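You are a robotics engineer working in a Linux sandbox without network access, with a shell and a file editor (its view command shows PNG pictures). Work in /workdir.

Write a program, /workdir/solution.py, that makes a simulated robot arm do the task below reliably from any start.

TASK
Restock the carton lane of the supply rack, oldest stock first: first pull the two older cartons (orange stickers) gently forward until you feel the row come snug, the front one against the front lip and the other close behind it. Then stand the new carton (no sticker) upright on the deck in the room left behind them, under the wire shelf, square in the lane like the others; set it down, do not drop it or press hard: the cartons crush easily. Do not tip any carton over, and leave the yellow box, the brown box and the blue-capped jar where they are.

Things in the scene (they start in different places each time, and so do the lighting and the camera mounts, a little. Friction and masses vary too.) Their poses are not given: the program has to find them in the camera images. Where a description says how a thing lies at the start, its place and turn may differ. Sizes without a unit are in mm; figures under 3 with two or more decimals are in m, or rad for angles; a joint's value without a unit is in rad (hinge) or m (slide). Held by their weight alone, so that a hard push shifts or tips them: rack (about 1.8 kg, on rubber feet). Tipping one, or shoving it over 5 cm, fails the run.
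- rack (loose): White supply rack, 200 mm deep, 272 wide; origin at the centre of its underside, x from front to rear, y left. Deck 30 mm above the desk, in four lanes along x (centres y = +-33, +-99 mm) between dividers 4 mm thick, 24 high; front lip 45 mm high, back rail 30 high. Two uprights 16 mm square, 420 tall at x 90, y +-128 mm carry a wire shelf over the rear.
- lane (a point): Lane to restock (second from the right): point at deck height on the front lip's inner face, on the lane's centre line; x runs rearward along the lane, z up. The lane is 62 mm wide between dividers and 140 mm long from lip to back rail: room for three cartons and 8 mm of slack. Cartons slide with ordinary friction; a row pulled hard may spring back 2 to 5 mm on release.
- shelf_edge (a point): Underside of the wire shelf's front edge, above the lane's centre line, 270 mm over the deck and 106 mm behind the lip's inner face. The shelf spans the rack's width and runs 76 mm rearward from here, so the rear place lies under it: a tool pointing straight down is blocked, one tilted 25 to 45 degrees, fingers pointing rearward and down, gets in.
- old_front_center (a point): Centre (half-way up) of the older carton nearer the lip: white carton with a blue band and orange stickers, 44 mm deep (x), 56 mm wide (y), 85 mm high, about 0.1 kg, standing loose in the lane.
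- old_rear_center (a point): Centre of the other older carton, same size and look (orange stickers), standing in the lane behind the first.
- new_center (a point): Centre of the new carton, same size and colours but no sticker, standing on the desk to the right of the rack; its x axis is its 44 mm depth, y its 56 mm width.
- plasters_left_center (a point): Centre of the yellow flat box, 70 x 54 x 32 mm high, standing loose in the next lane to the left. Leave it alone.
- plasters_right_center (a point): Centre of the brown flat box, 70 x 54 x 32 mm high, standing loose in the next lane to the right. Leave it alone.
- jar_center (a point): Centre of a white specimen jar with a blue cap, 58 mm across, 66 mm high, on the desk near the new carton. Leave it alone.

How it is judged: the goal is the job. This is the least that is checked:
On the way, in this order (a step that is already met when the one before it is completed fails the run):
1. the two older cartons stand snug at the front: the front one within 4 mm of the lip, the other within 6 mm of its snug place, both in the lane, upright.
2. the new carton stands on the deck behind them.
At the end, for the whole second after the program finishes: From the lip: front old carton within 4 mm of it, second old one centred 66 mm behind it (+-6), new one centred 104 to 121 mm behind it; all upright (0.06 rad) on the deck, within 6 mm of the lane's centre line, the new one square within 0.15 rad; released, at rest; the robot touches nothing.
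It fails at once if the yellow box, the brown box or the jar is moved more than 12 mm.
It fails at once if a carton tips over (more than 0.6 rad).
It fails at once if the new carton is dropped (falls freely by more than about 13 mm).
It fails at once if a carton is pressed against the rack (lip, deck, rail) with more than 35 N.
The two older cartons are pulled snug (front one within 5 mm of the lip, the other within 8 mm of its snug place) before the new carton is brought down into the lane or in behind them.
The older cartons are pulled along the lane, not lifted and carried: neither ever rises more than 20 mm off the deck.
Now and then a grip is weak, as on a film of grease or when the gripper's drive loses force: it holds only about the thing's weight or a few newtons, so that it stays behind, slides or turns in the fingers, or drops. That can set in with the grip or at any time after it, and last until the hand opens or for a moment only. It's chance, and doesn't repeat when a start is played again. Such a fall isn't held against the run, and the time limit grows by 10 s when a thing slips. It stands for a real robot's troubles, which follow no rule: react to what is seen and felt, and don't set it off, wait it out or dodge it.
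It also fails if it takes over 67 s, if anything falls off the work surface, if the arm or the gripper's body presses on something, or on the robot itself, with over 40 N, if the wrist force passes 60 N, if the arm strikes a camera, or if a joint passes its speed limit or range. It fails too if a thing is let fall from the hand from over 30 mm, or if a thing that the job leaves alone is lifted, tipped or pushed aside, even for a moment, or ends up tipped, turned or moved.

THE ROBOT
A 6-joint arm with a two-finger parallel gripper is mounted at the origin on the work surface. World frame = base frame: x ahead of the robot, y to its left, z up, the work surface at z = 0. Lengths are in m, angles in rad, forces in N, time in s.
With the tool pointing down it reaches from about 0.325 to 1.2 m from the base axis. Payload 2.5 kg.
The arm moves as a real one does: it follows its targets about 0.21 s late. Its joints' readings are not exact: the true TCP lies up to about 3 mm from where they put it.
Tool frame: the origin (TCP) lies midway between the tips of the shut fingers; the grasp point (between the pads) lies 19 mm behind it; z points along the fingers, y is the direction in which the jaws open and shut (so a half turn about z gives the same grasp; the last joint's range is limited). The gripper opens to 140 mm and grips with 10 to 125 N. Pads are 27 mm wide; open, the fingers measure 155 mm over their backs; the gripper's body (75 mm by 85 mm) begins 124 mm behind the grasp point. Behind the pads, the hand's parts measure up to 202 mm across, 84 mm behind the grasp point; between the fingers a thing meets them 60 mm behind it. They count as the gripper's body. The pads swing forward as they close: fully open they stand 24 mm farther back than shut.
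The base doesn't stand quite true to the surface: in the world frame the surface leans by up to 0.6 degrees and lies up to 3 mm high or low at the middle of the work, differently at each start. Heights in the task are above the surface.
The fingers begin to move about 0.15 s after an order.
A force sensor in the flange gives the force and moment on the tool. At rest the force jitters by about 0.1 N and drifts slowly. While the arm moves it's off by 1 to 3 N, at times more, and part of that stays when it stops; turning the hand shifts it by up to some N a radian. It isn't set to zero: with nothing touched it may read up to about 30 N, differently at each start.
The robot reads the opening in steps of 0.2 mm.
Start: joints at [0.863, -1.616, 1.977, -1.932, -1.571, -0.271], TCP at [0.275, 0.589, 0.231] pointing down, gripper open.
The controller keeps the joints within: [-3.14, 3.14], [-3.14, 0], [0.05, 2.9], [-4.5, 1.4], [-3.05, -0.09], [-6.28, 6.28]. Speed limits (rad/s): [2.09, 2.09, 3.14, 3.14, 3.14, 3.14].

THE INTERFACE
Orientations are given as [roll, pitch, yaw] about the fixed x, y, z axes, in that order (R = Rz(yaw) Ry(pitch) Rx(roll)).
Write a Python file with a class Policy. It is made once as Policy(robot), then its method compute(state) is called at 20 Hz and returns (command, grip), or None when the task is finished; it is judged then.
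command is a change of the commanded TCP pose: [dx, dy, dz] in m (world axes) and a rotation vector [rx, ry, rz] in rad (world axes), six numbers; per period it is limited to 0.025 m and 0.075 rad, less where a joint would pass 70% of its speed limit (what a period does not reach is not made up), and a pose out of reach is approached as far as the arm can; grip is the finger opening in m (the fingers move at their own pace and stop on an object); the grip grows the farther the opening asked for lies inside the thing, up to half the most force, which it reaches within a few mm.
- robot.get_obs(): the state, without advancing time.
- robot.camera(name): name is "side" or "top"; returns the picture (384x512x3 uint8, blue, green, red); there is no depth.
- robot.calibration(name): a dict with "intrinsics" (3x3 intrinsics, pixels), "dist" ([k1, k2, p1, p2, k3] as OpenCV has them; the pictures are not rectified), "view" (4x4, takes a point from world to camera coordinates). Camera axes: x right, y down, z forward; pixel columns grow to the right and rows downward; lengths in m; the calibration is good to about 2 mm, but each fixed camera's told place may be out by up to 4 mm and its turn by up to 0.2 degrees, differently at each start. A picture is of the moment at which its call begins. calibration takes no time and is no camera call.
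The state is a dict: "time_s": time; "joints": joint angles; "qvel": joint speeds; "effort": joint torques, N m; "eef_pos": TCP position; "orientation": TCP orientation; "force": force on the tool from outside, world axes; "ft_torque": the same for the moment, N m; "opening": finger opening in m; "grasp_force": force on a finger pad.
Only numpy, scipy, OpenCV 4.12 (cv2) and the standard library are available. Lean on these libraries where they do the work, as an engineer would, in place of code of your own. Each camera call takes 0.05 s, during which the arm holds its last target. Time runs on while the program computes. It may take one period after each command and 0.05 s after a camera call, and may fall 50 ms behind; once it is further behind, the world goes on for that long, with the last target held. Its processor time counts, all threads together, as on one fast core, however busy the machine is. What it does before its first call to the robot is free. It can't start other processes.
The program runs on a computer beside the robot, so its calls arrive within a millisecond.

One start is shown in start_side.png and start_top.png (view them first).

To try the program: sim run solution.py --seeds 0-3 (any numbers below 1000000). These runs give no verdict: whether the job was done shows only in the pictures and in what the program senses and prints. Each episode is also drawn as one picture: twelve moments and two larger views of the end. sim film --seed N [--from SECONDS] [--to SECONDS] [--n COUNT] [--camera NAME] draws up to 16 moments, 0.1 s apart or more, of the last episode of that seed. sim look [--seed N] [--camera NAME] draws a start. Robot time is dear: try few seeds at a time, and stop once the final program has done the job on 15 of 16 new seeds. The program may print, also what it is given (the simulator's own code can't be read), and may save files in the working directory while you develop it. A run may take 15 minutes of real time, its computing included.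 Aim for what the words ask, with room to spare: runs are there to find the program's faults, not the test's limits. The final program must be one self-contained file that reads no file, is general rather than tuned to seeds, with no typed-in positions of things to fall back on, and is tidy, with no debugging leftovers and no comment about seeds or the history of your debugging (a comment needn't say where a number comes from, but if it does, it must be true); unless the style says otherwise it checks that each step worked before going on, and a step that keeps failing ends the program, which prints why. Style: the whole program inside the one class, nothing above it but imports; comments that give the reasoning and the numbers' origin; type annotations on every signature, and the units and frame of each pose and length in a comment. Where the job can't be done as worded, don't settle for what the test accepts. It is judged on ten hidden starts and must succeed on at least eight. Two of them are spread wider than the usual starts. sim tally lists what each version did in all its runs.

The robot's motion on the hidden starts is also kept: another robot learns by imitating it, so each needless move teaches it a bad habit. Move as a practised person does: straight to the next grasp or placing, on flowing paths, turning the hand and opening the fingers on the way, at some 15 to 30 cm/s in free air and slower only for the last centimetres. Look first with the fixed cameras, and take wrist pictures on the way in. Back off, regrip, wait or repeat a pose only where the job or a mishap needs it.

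View /workdir/start_side.png

View /workdir/start_top.png

```bash
cd /workdir; ls -la; sim --help; nproc; python3 -V
```

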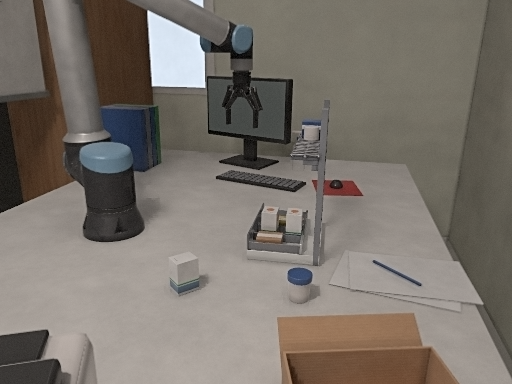

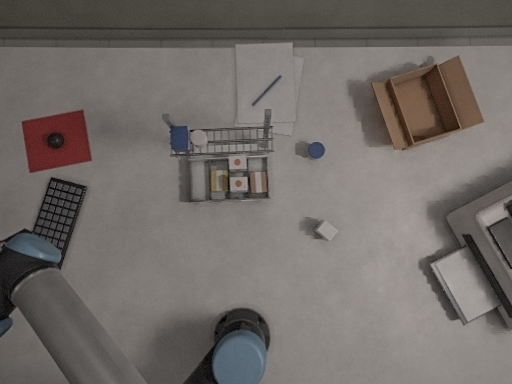

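```text
total 488
drwxr-xr-x  3 agent agent   4096 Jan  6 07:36 .
drwxr-xr-x 23 root  root    4096 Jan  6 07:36 ..
drwxr-xr-x  2 agent agent   4096 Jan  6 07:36 pics
-rw-r--r--  1 agent agent 243913 Jan  1  1970 start_side.png
-rw-r--r--  1 agent agent 238803 Jan  1  1970 start_top.png
usage: sim [-h] {run,look,film,tally} ...

positional arguments:
  {run,look,film,tally}

options:
  -h, --help            show this help message and exit
4
Python 3.13.15
```

```bash
cd /workdir; sim run --help; sim look --help; sim film --help; sim tally; ls pics
cat > probe.py <<'E'
import numpy as np, cv2, pickle, time, os
class Policy:
    def __init__(s, robot):
        s.r=robot
    def compute(s, st):
        d={n:(s.r.camera(n), s.r.calibration(n)) for n in ('top','side')}
        d['st']=st
        k=len([f for f in os.listdir('data')])
        pickle.dump(d,open(f'data/{k:03d}.pkl','wb'))
        if k==0: print(st, d['top'][1], d['side'][1])
        return None
E
mkdir -p data; sim run probe.py --seeds 0-0; ls data pics
```

```text
usage: sim run [-h] [--seeds SEEDS] [--film] program

positional arguments:
  program

options:
  -h, --help     show this help message and exit
  --seeds SEEDS
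  --film
usage: sim look [-h] [--seed SEED] [--camera CAMERA]

options:
  -h, --help       show this help message and exit
  --seed SEED
  --camera CAMERA
usage: sim film [-h] [--seed SEED] [--from START] [--to STOP] [--n N]
                [--camera CAMERA]

options:
  -h, --help       show this help message and exit
  --seed SEED
  --from START
  --to STOP
  --n N
  --camera CAMERA
no runs yet
seed 0: ran (1.4 s)
  peaks (forces smoothed over 0.04 s; joint_speed as a share of its limit): {'wrist_N': 0.03, 'joint_speed': 0.0}
  printed:
    {'time_s': 0.0, 'joints': array([ 0.86299828, -1.61630079,  1.97740319, -1.93189926, -1.57079883,
           -0.27100474]), 'qvel': array([ 2.73304343e-04, -1.97193757e-05, -9.01056967e-04, -3.20674084e-04,
           -8.06284313e-04,  1.23235093e-04]), 'effort': array([ 1.01081541e-02, -4.00060734e+01, -4.46372409e+01, -4.29444229e+00,
           -5.56902454e-03,  1.44821468e-02]), 'eef_pos': array([0.27498684, 0.58898033, 0.23121193]), 'orientation': array([3.14159010e+00, 1.64560189e-07, 1.13400303e+00]), 'force': array([ 2.87668103,  5.12386716, -8.55663469]), 'ft_torque': array([ 0.11894489, -0.16141892, -0.05601358]), 'grasp_force': 0.0, 'opening': 0.139986} {'intrinsics': array([[382.48306547,   0.        , 256.95003962],
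           [  0.        , 382.48306547, 188.46607405],
           [  0.        ,   0.        ,   1.        ]]), 'dist': array([0.02624626, 0.        , 0.        , 0.        , 0.        ]), 'view': array([[-0.00591467, -0.99997665, -0.0034242 , -0.06262993],
           [-0.9930178 ,  0.00627688, -0.11779751,  0.50758634],
           [ 0.11781626,  0.00270356, -0.99303173,  1.27059327],
           [ 0.        ,  0.        ,  0.        ,  1.        ]])} {'intrinsics': array([[414.81240117,   0.        , 253.48396806],
           [  0.        , 414.81240117, 191.47915264],
           [  0.        ,   0.        ,   1.        ]]), 'dist': array([0.01055683, 0.        , 0.        , 0.        , 0.        ]), 'view': array([[ 0.97604205,  0.21722986,  0.01237336, -0.46872504],
           [ 0.07513329, -0.28312236, -0.95613635,  0.12712095],
           [-0.20419819,  0.93415894, -0.29266052,  1.35654894],
           [ 0.        ,  0.        ,  0.        ,  1.        ]])}
1 run
data:
000.pkl

pics:
```

```bash
cd /workdir; sim look --seed 1; sim look --seed 2 --camera top; ls -la . pics; sim run probe.py --seeds 1-15 | tail -5; ls data
```

```text
picture: /workdir/pics/look_1.png
picture: /workdir/pics/look_2.png
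.:
total 496
drwxr-xr-x  4 agent agent   4096 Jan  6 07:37 .
drwxr-xr-x 23 root  root    4096 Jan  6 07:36 ..
drwxr-xr-x  2 agent agent   4096 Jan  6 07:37 data
drwxr-xr-x  2 agent agent   4096 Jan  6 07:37 pics
-rw-r--r--  1 agent agent    394 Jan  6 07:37 probe.py
-rw-r--r--  1 agent agent 243913 Jan  1  1970 start_side.png
-rw-r--r--  1 agent agent 238803 Jan  1  1970 start_top.png

pics:
total 488
drwxr-xr-x 2 agent agent   4096 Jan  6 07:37 .
drwxr-xr-x 4 agent agent   4096 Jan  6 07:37 ..
-rw-r--r-- 1 agent agent 244695 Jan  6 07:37 look_1.png
-rw-r--r-- 1 agent agent 242532 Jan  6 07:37 look_2.png
seed 14: ran (1.4 s)
  peaks (forces smoothed over 0.04 s; joint_speed as a share of its limit): {'wrist_N': 0.05, 'joint_speed': 0.0}
seed 15: ran (1.4 s)
  peaks (forces smoothed over 0.04 s; joint_speed as a share of its limit): {'wrist_N': 0.03, 'joint_speed': 0.0}
15 run
000.pkl
001.pkl
002.pkl
003.pkl
004.pkl
005.pkl
006.pkl
007.pkl
008.pkl
009.pkl
010.pkl
011.pkl
012.pkl
013.pkl
014.pkl
015.pkl
```

```bash
cd /workdir; cat > viz.py <<'E'
import pickle,cv2,numpy as np
D=[pickle.load(open(f'data/{k:03d}.pkl','rb')) for k in range(16)]
for n,(x0,y0,x1,y1) in (('top',(130,70,390,280)),('side',(130,90,390,330))):
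    ims=[cv2.resize(d[n][0][y0:y1,x0:x1],None,fx=1.8,fy=1.8,interpolation=cv2.INTER_CUBIC) for d in D]
    cv2.imwrite(f'pics/all_{n}.png',np.vstack([np.hstack(ims[i*4:i*4+4]) for i in range(4)]))
for d in D:
    print([ (np.round(np.linalg.inv(d[n][1]['view'])[:3,3],3),round(d[n][1]['intrinsics'][0,0])) for n in('top','side')])
E
python3 viz.py
```

View /workdir/pics/all_top.png

View /workdir/pics/all_side.png

```text
[(array([ 0.354, -0.069,  1.321]), 382), (array([ 0.725, -1.129,  0.524]), 415)]
[(array([ 0.346, -0.043,  1.344]), 382), (array([ 0.719, -1.113,  0.556]), 415)]
[(array([ 0.35 , -0.051,  1.342]), 382), (array([ 0.729, -1.112,  0.54 ]), 415)]
[(array([ 0.348, -0.055,  1.342]), 382), (array([ 0.699, -1.106,  0.524]), 415)]
[(array([ 0.347, -0.063,  1.349]), 382), (array([ 0.743, -1.137,  0.56 ]), 415)]
[(array([ 0.348, -0.051,  1.332]), 382), (array([ 0.709, -1.12 ,  0.536]), 415)]
[(array([ 0.33 , -0.071,  1.325]), 382), (array([ 0.704, -1.136,  0.541]), 415)]
[(array([ 0.385, -0.068,  1.337]), 382), (array([ 0.73 , -1.129,  0.538]), 415)]
[(array([ 0.374, -0.041,  1.336]), 382), (array([ 0.742, -1.123,  0.565]), 415)]
[(array([ 0.356, -0.048,  1.345]), 382), (array([ 0.742, -1.109,  0.552]), 415)]
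[(array([ 0.384, -0.065,  1.353]), 382), (array([ 0.746, -1.111,  0.561]), 415)]
[(array([ 0.34 , -0.055,  1.348]), 382), (array([ 0.729, -1.127,  0.57 ]), 415)]
[(array([ 0.35 , -0.039,  1.335]), 382), (array([ 0.705, -1.106,  0.566]), 415)]
[(array([ 0.38 , -0.059,  1.347]), 382), (array([ 0.715, -1.122,  0.552]), 415)]
[(array([ 0.363, -0.049,  1.337]), 382), (array([ 0.714, -1.128,  0.55 ]), 415)]
[(array([ 0.342, -0.058,  1.342]), 382), (array([ 0.719, -1.12 ,  0.547]), 415)]
```

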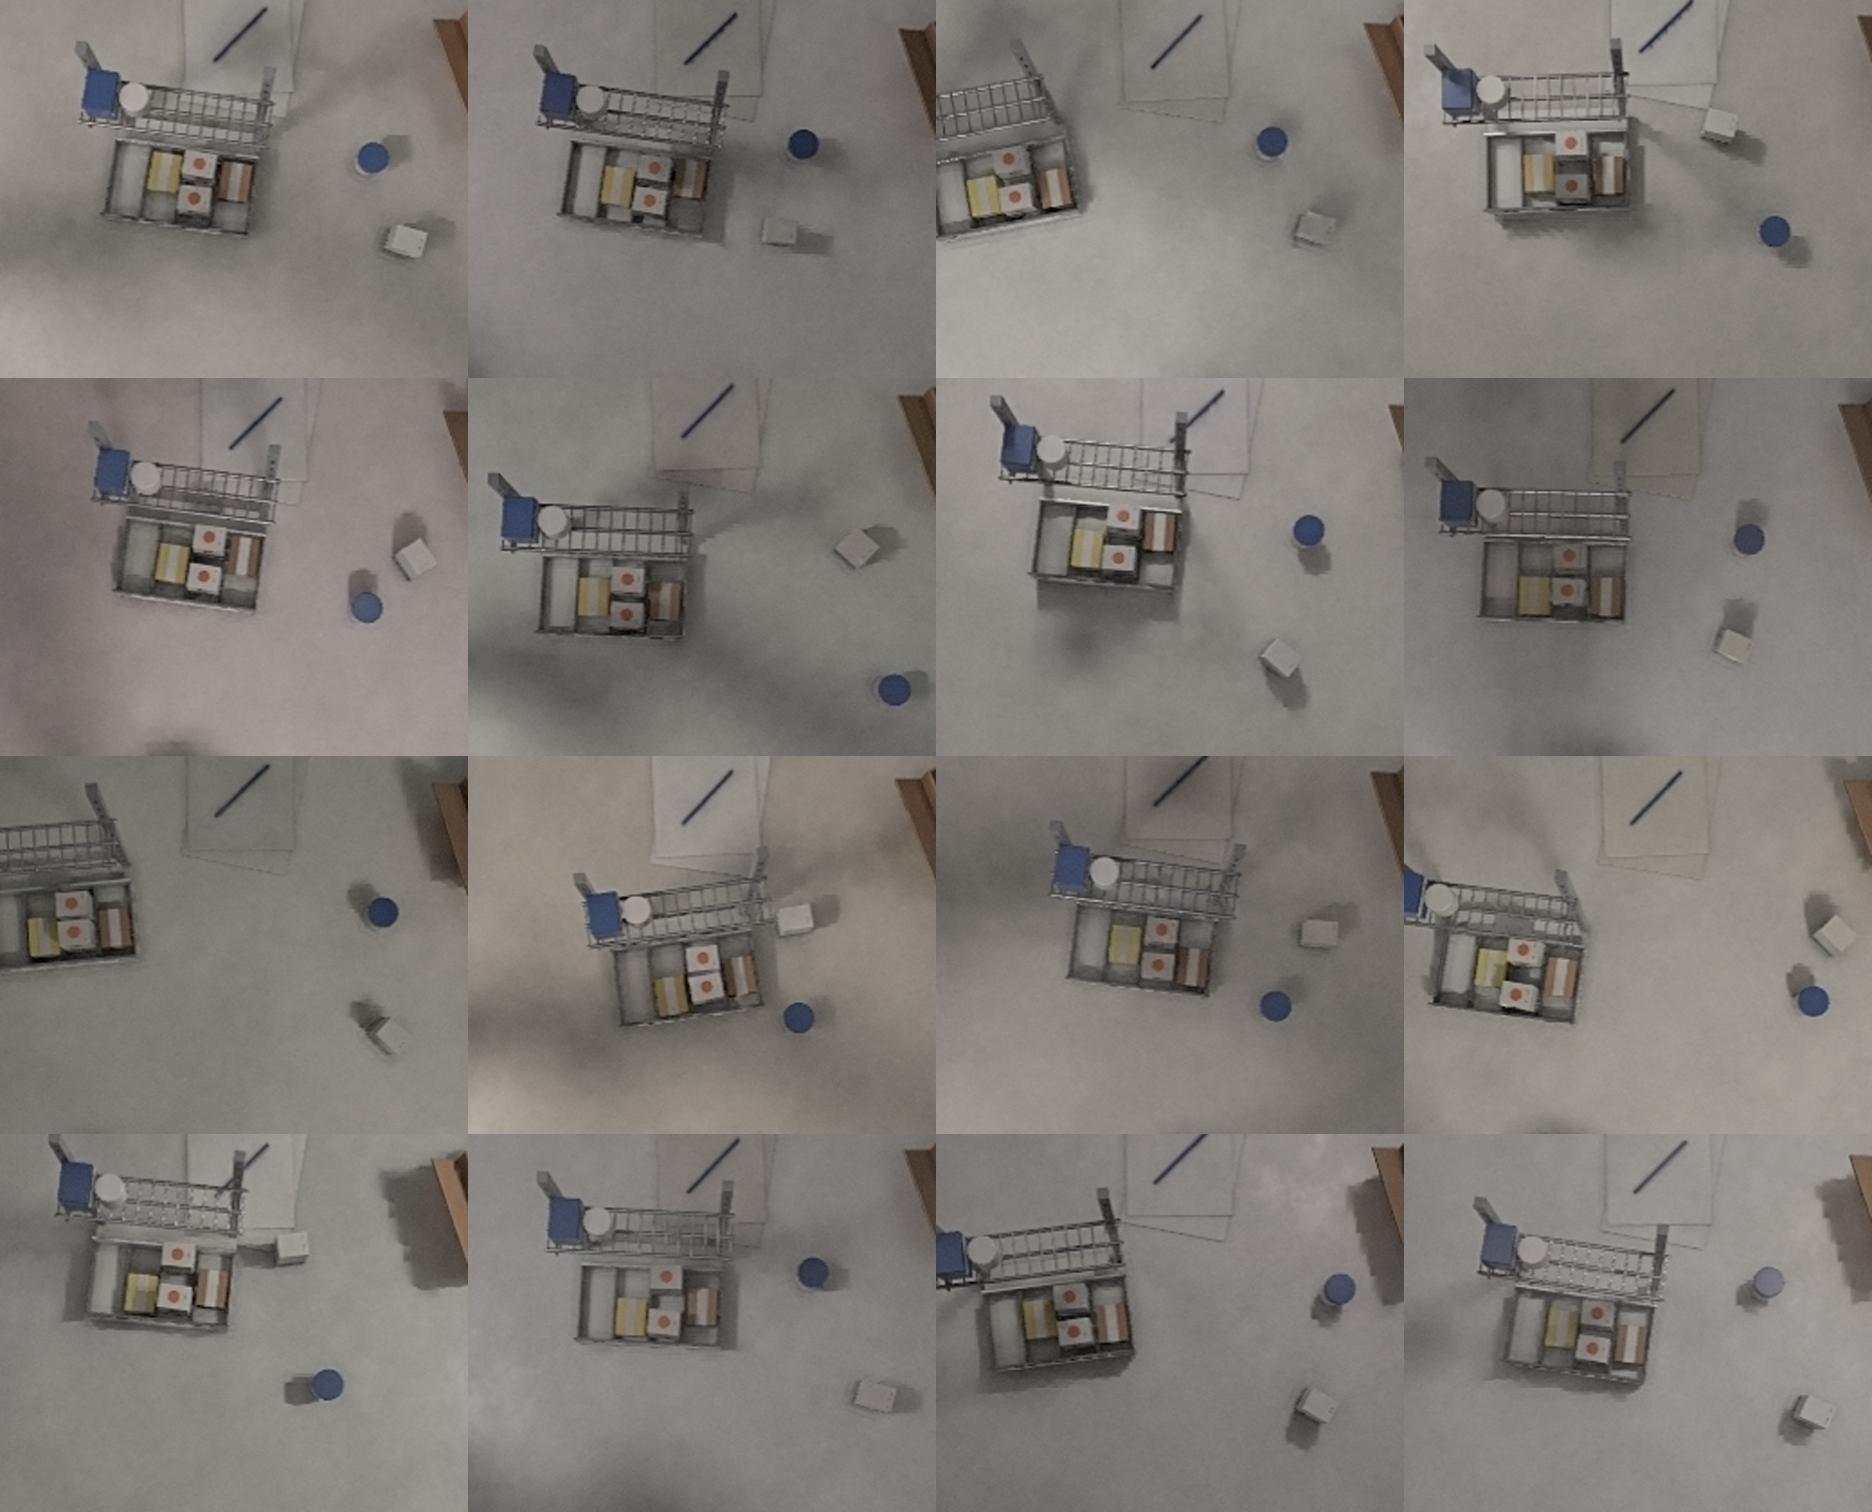

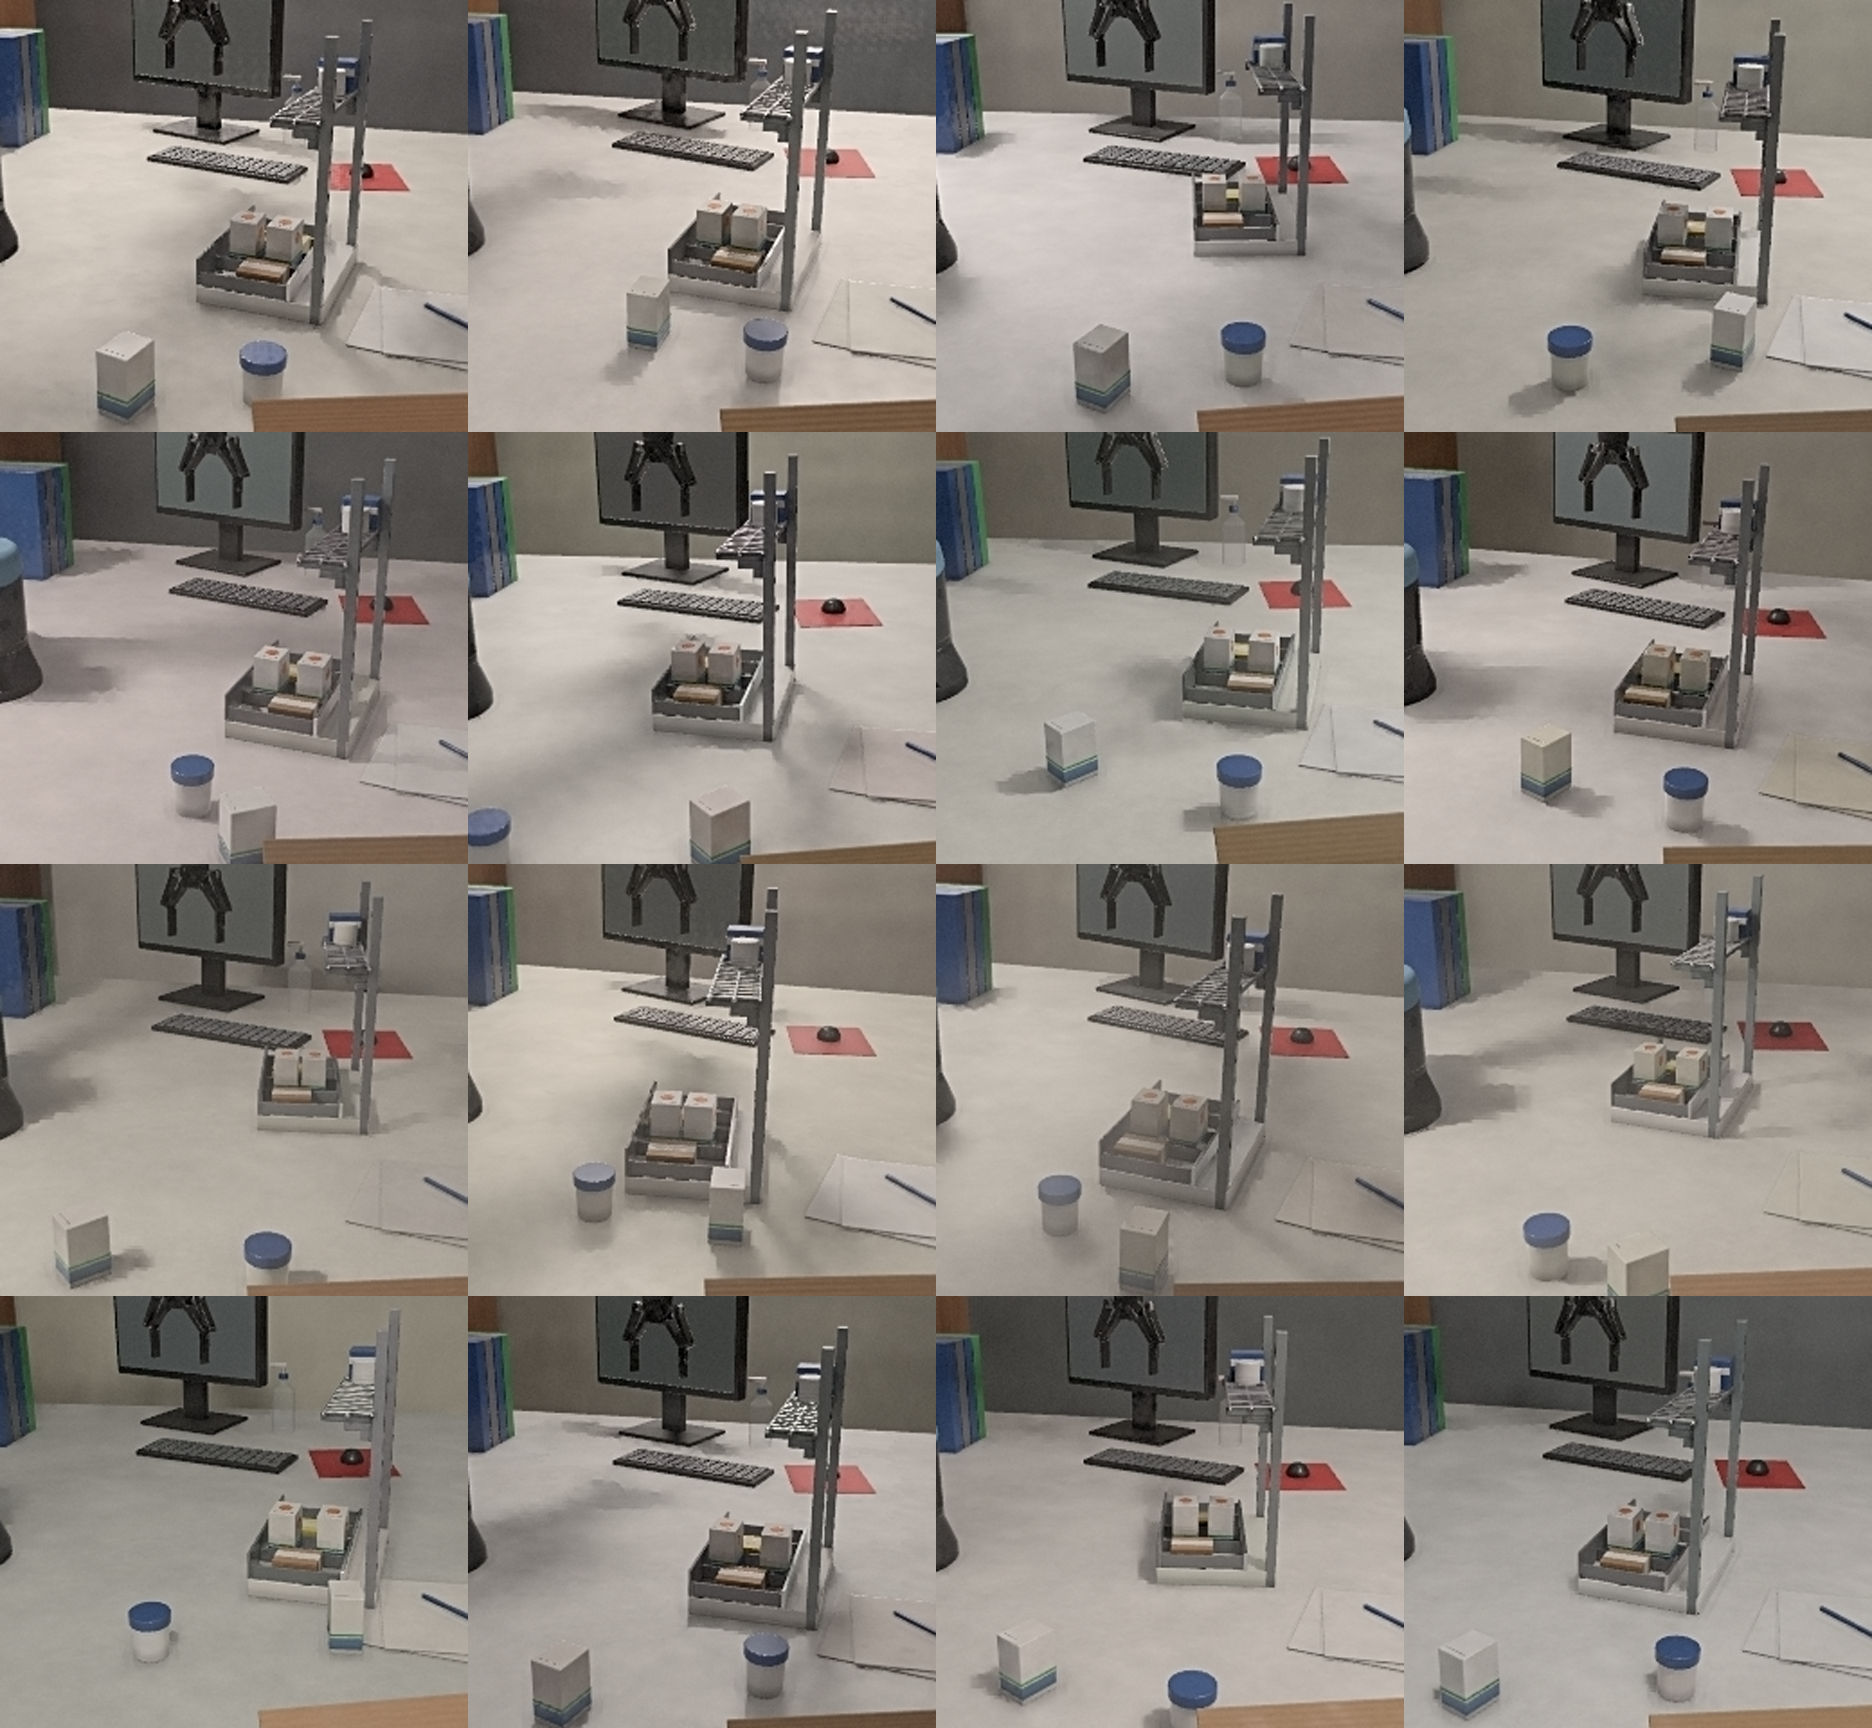

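```bash
cd /workdir; cat > viz2.py <<'E'
import pickle,cv2,numpy as np
D=[pickle.load(open(f'data/{k:03d}.pkl','rb')) for k in range(16)]
def c(k,n,x0,y0,w=130,h=110): return cv2.resize(D[k][n][0][y0:y0+h,x0:x0+w],None,fx=7,fy=7,interpolation=cv2.INTER_CUBIC)
cv2.imwrite('pics/z.png',np.vstack([np.hstack([c(0,'top',165,95),c(0,'side',225,170)]),np.hstack([c(9,'top',185,125),c(9,'side',180,200)])]))
E
python3 viz2.py
```

View /workdir/pics/z.png

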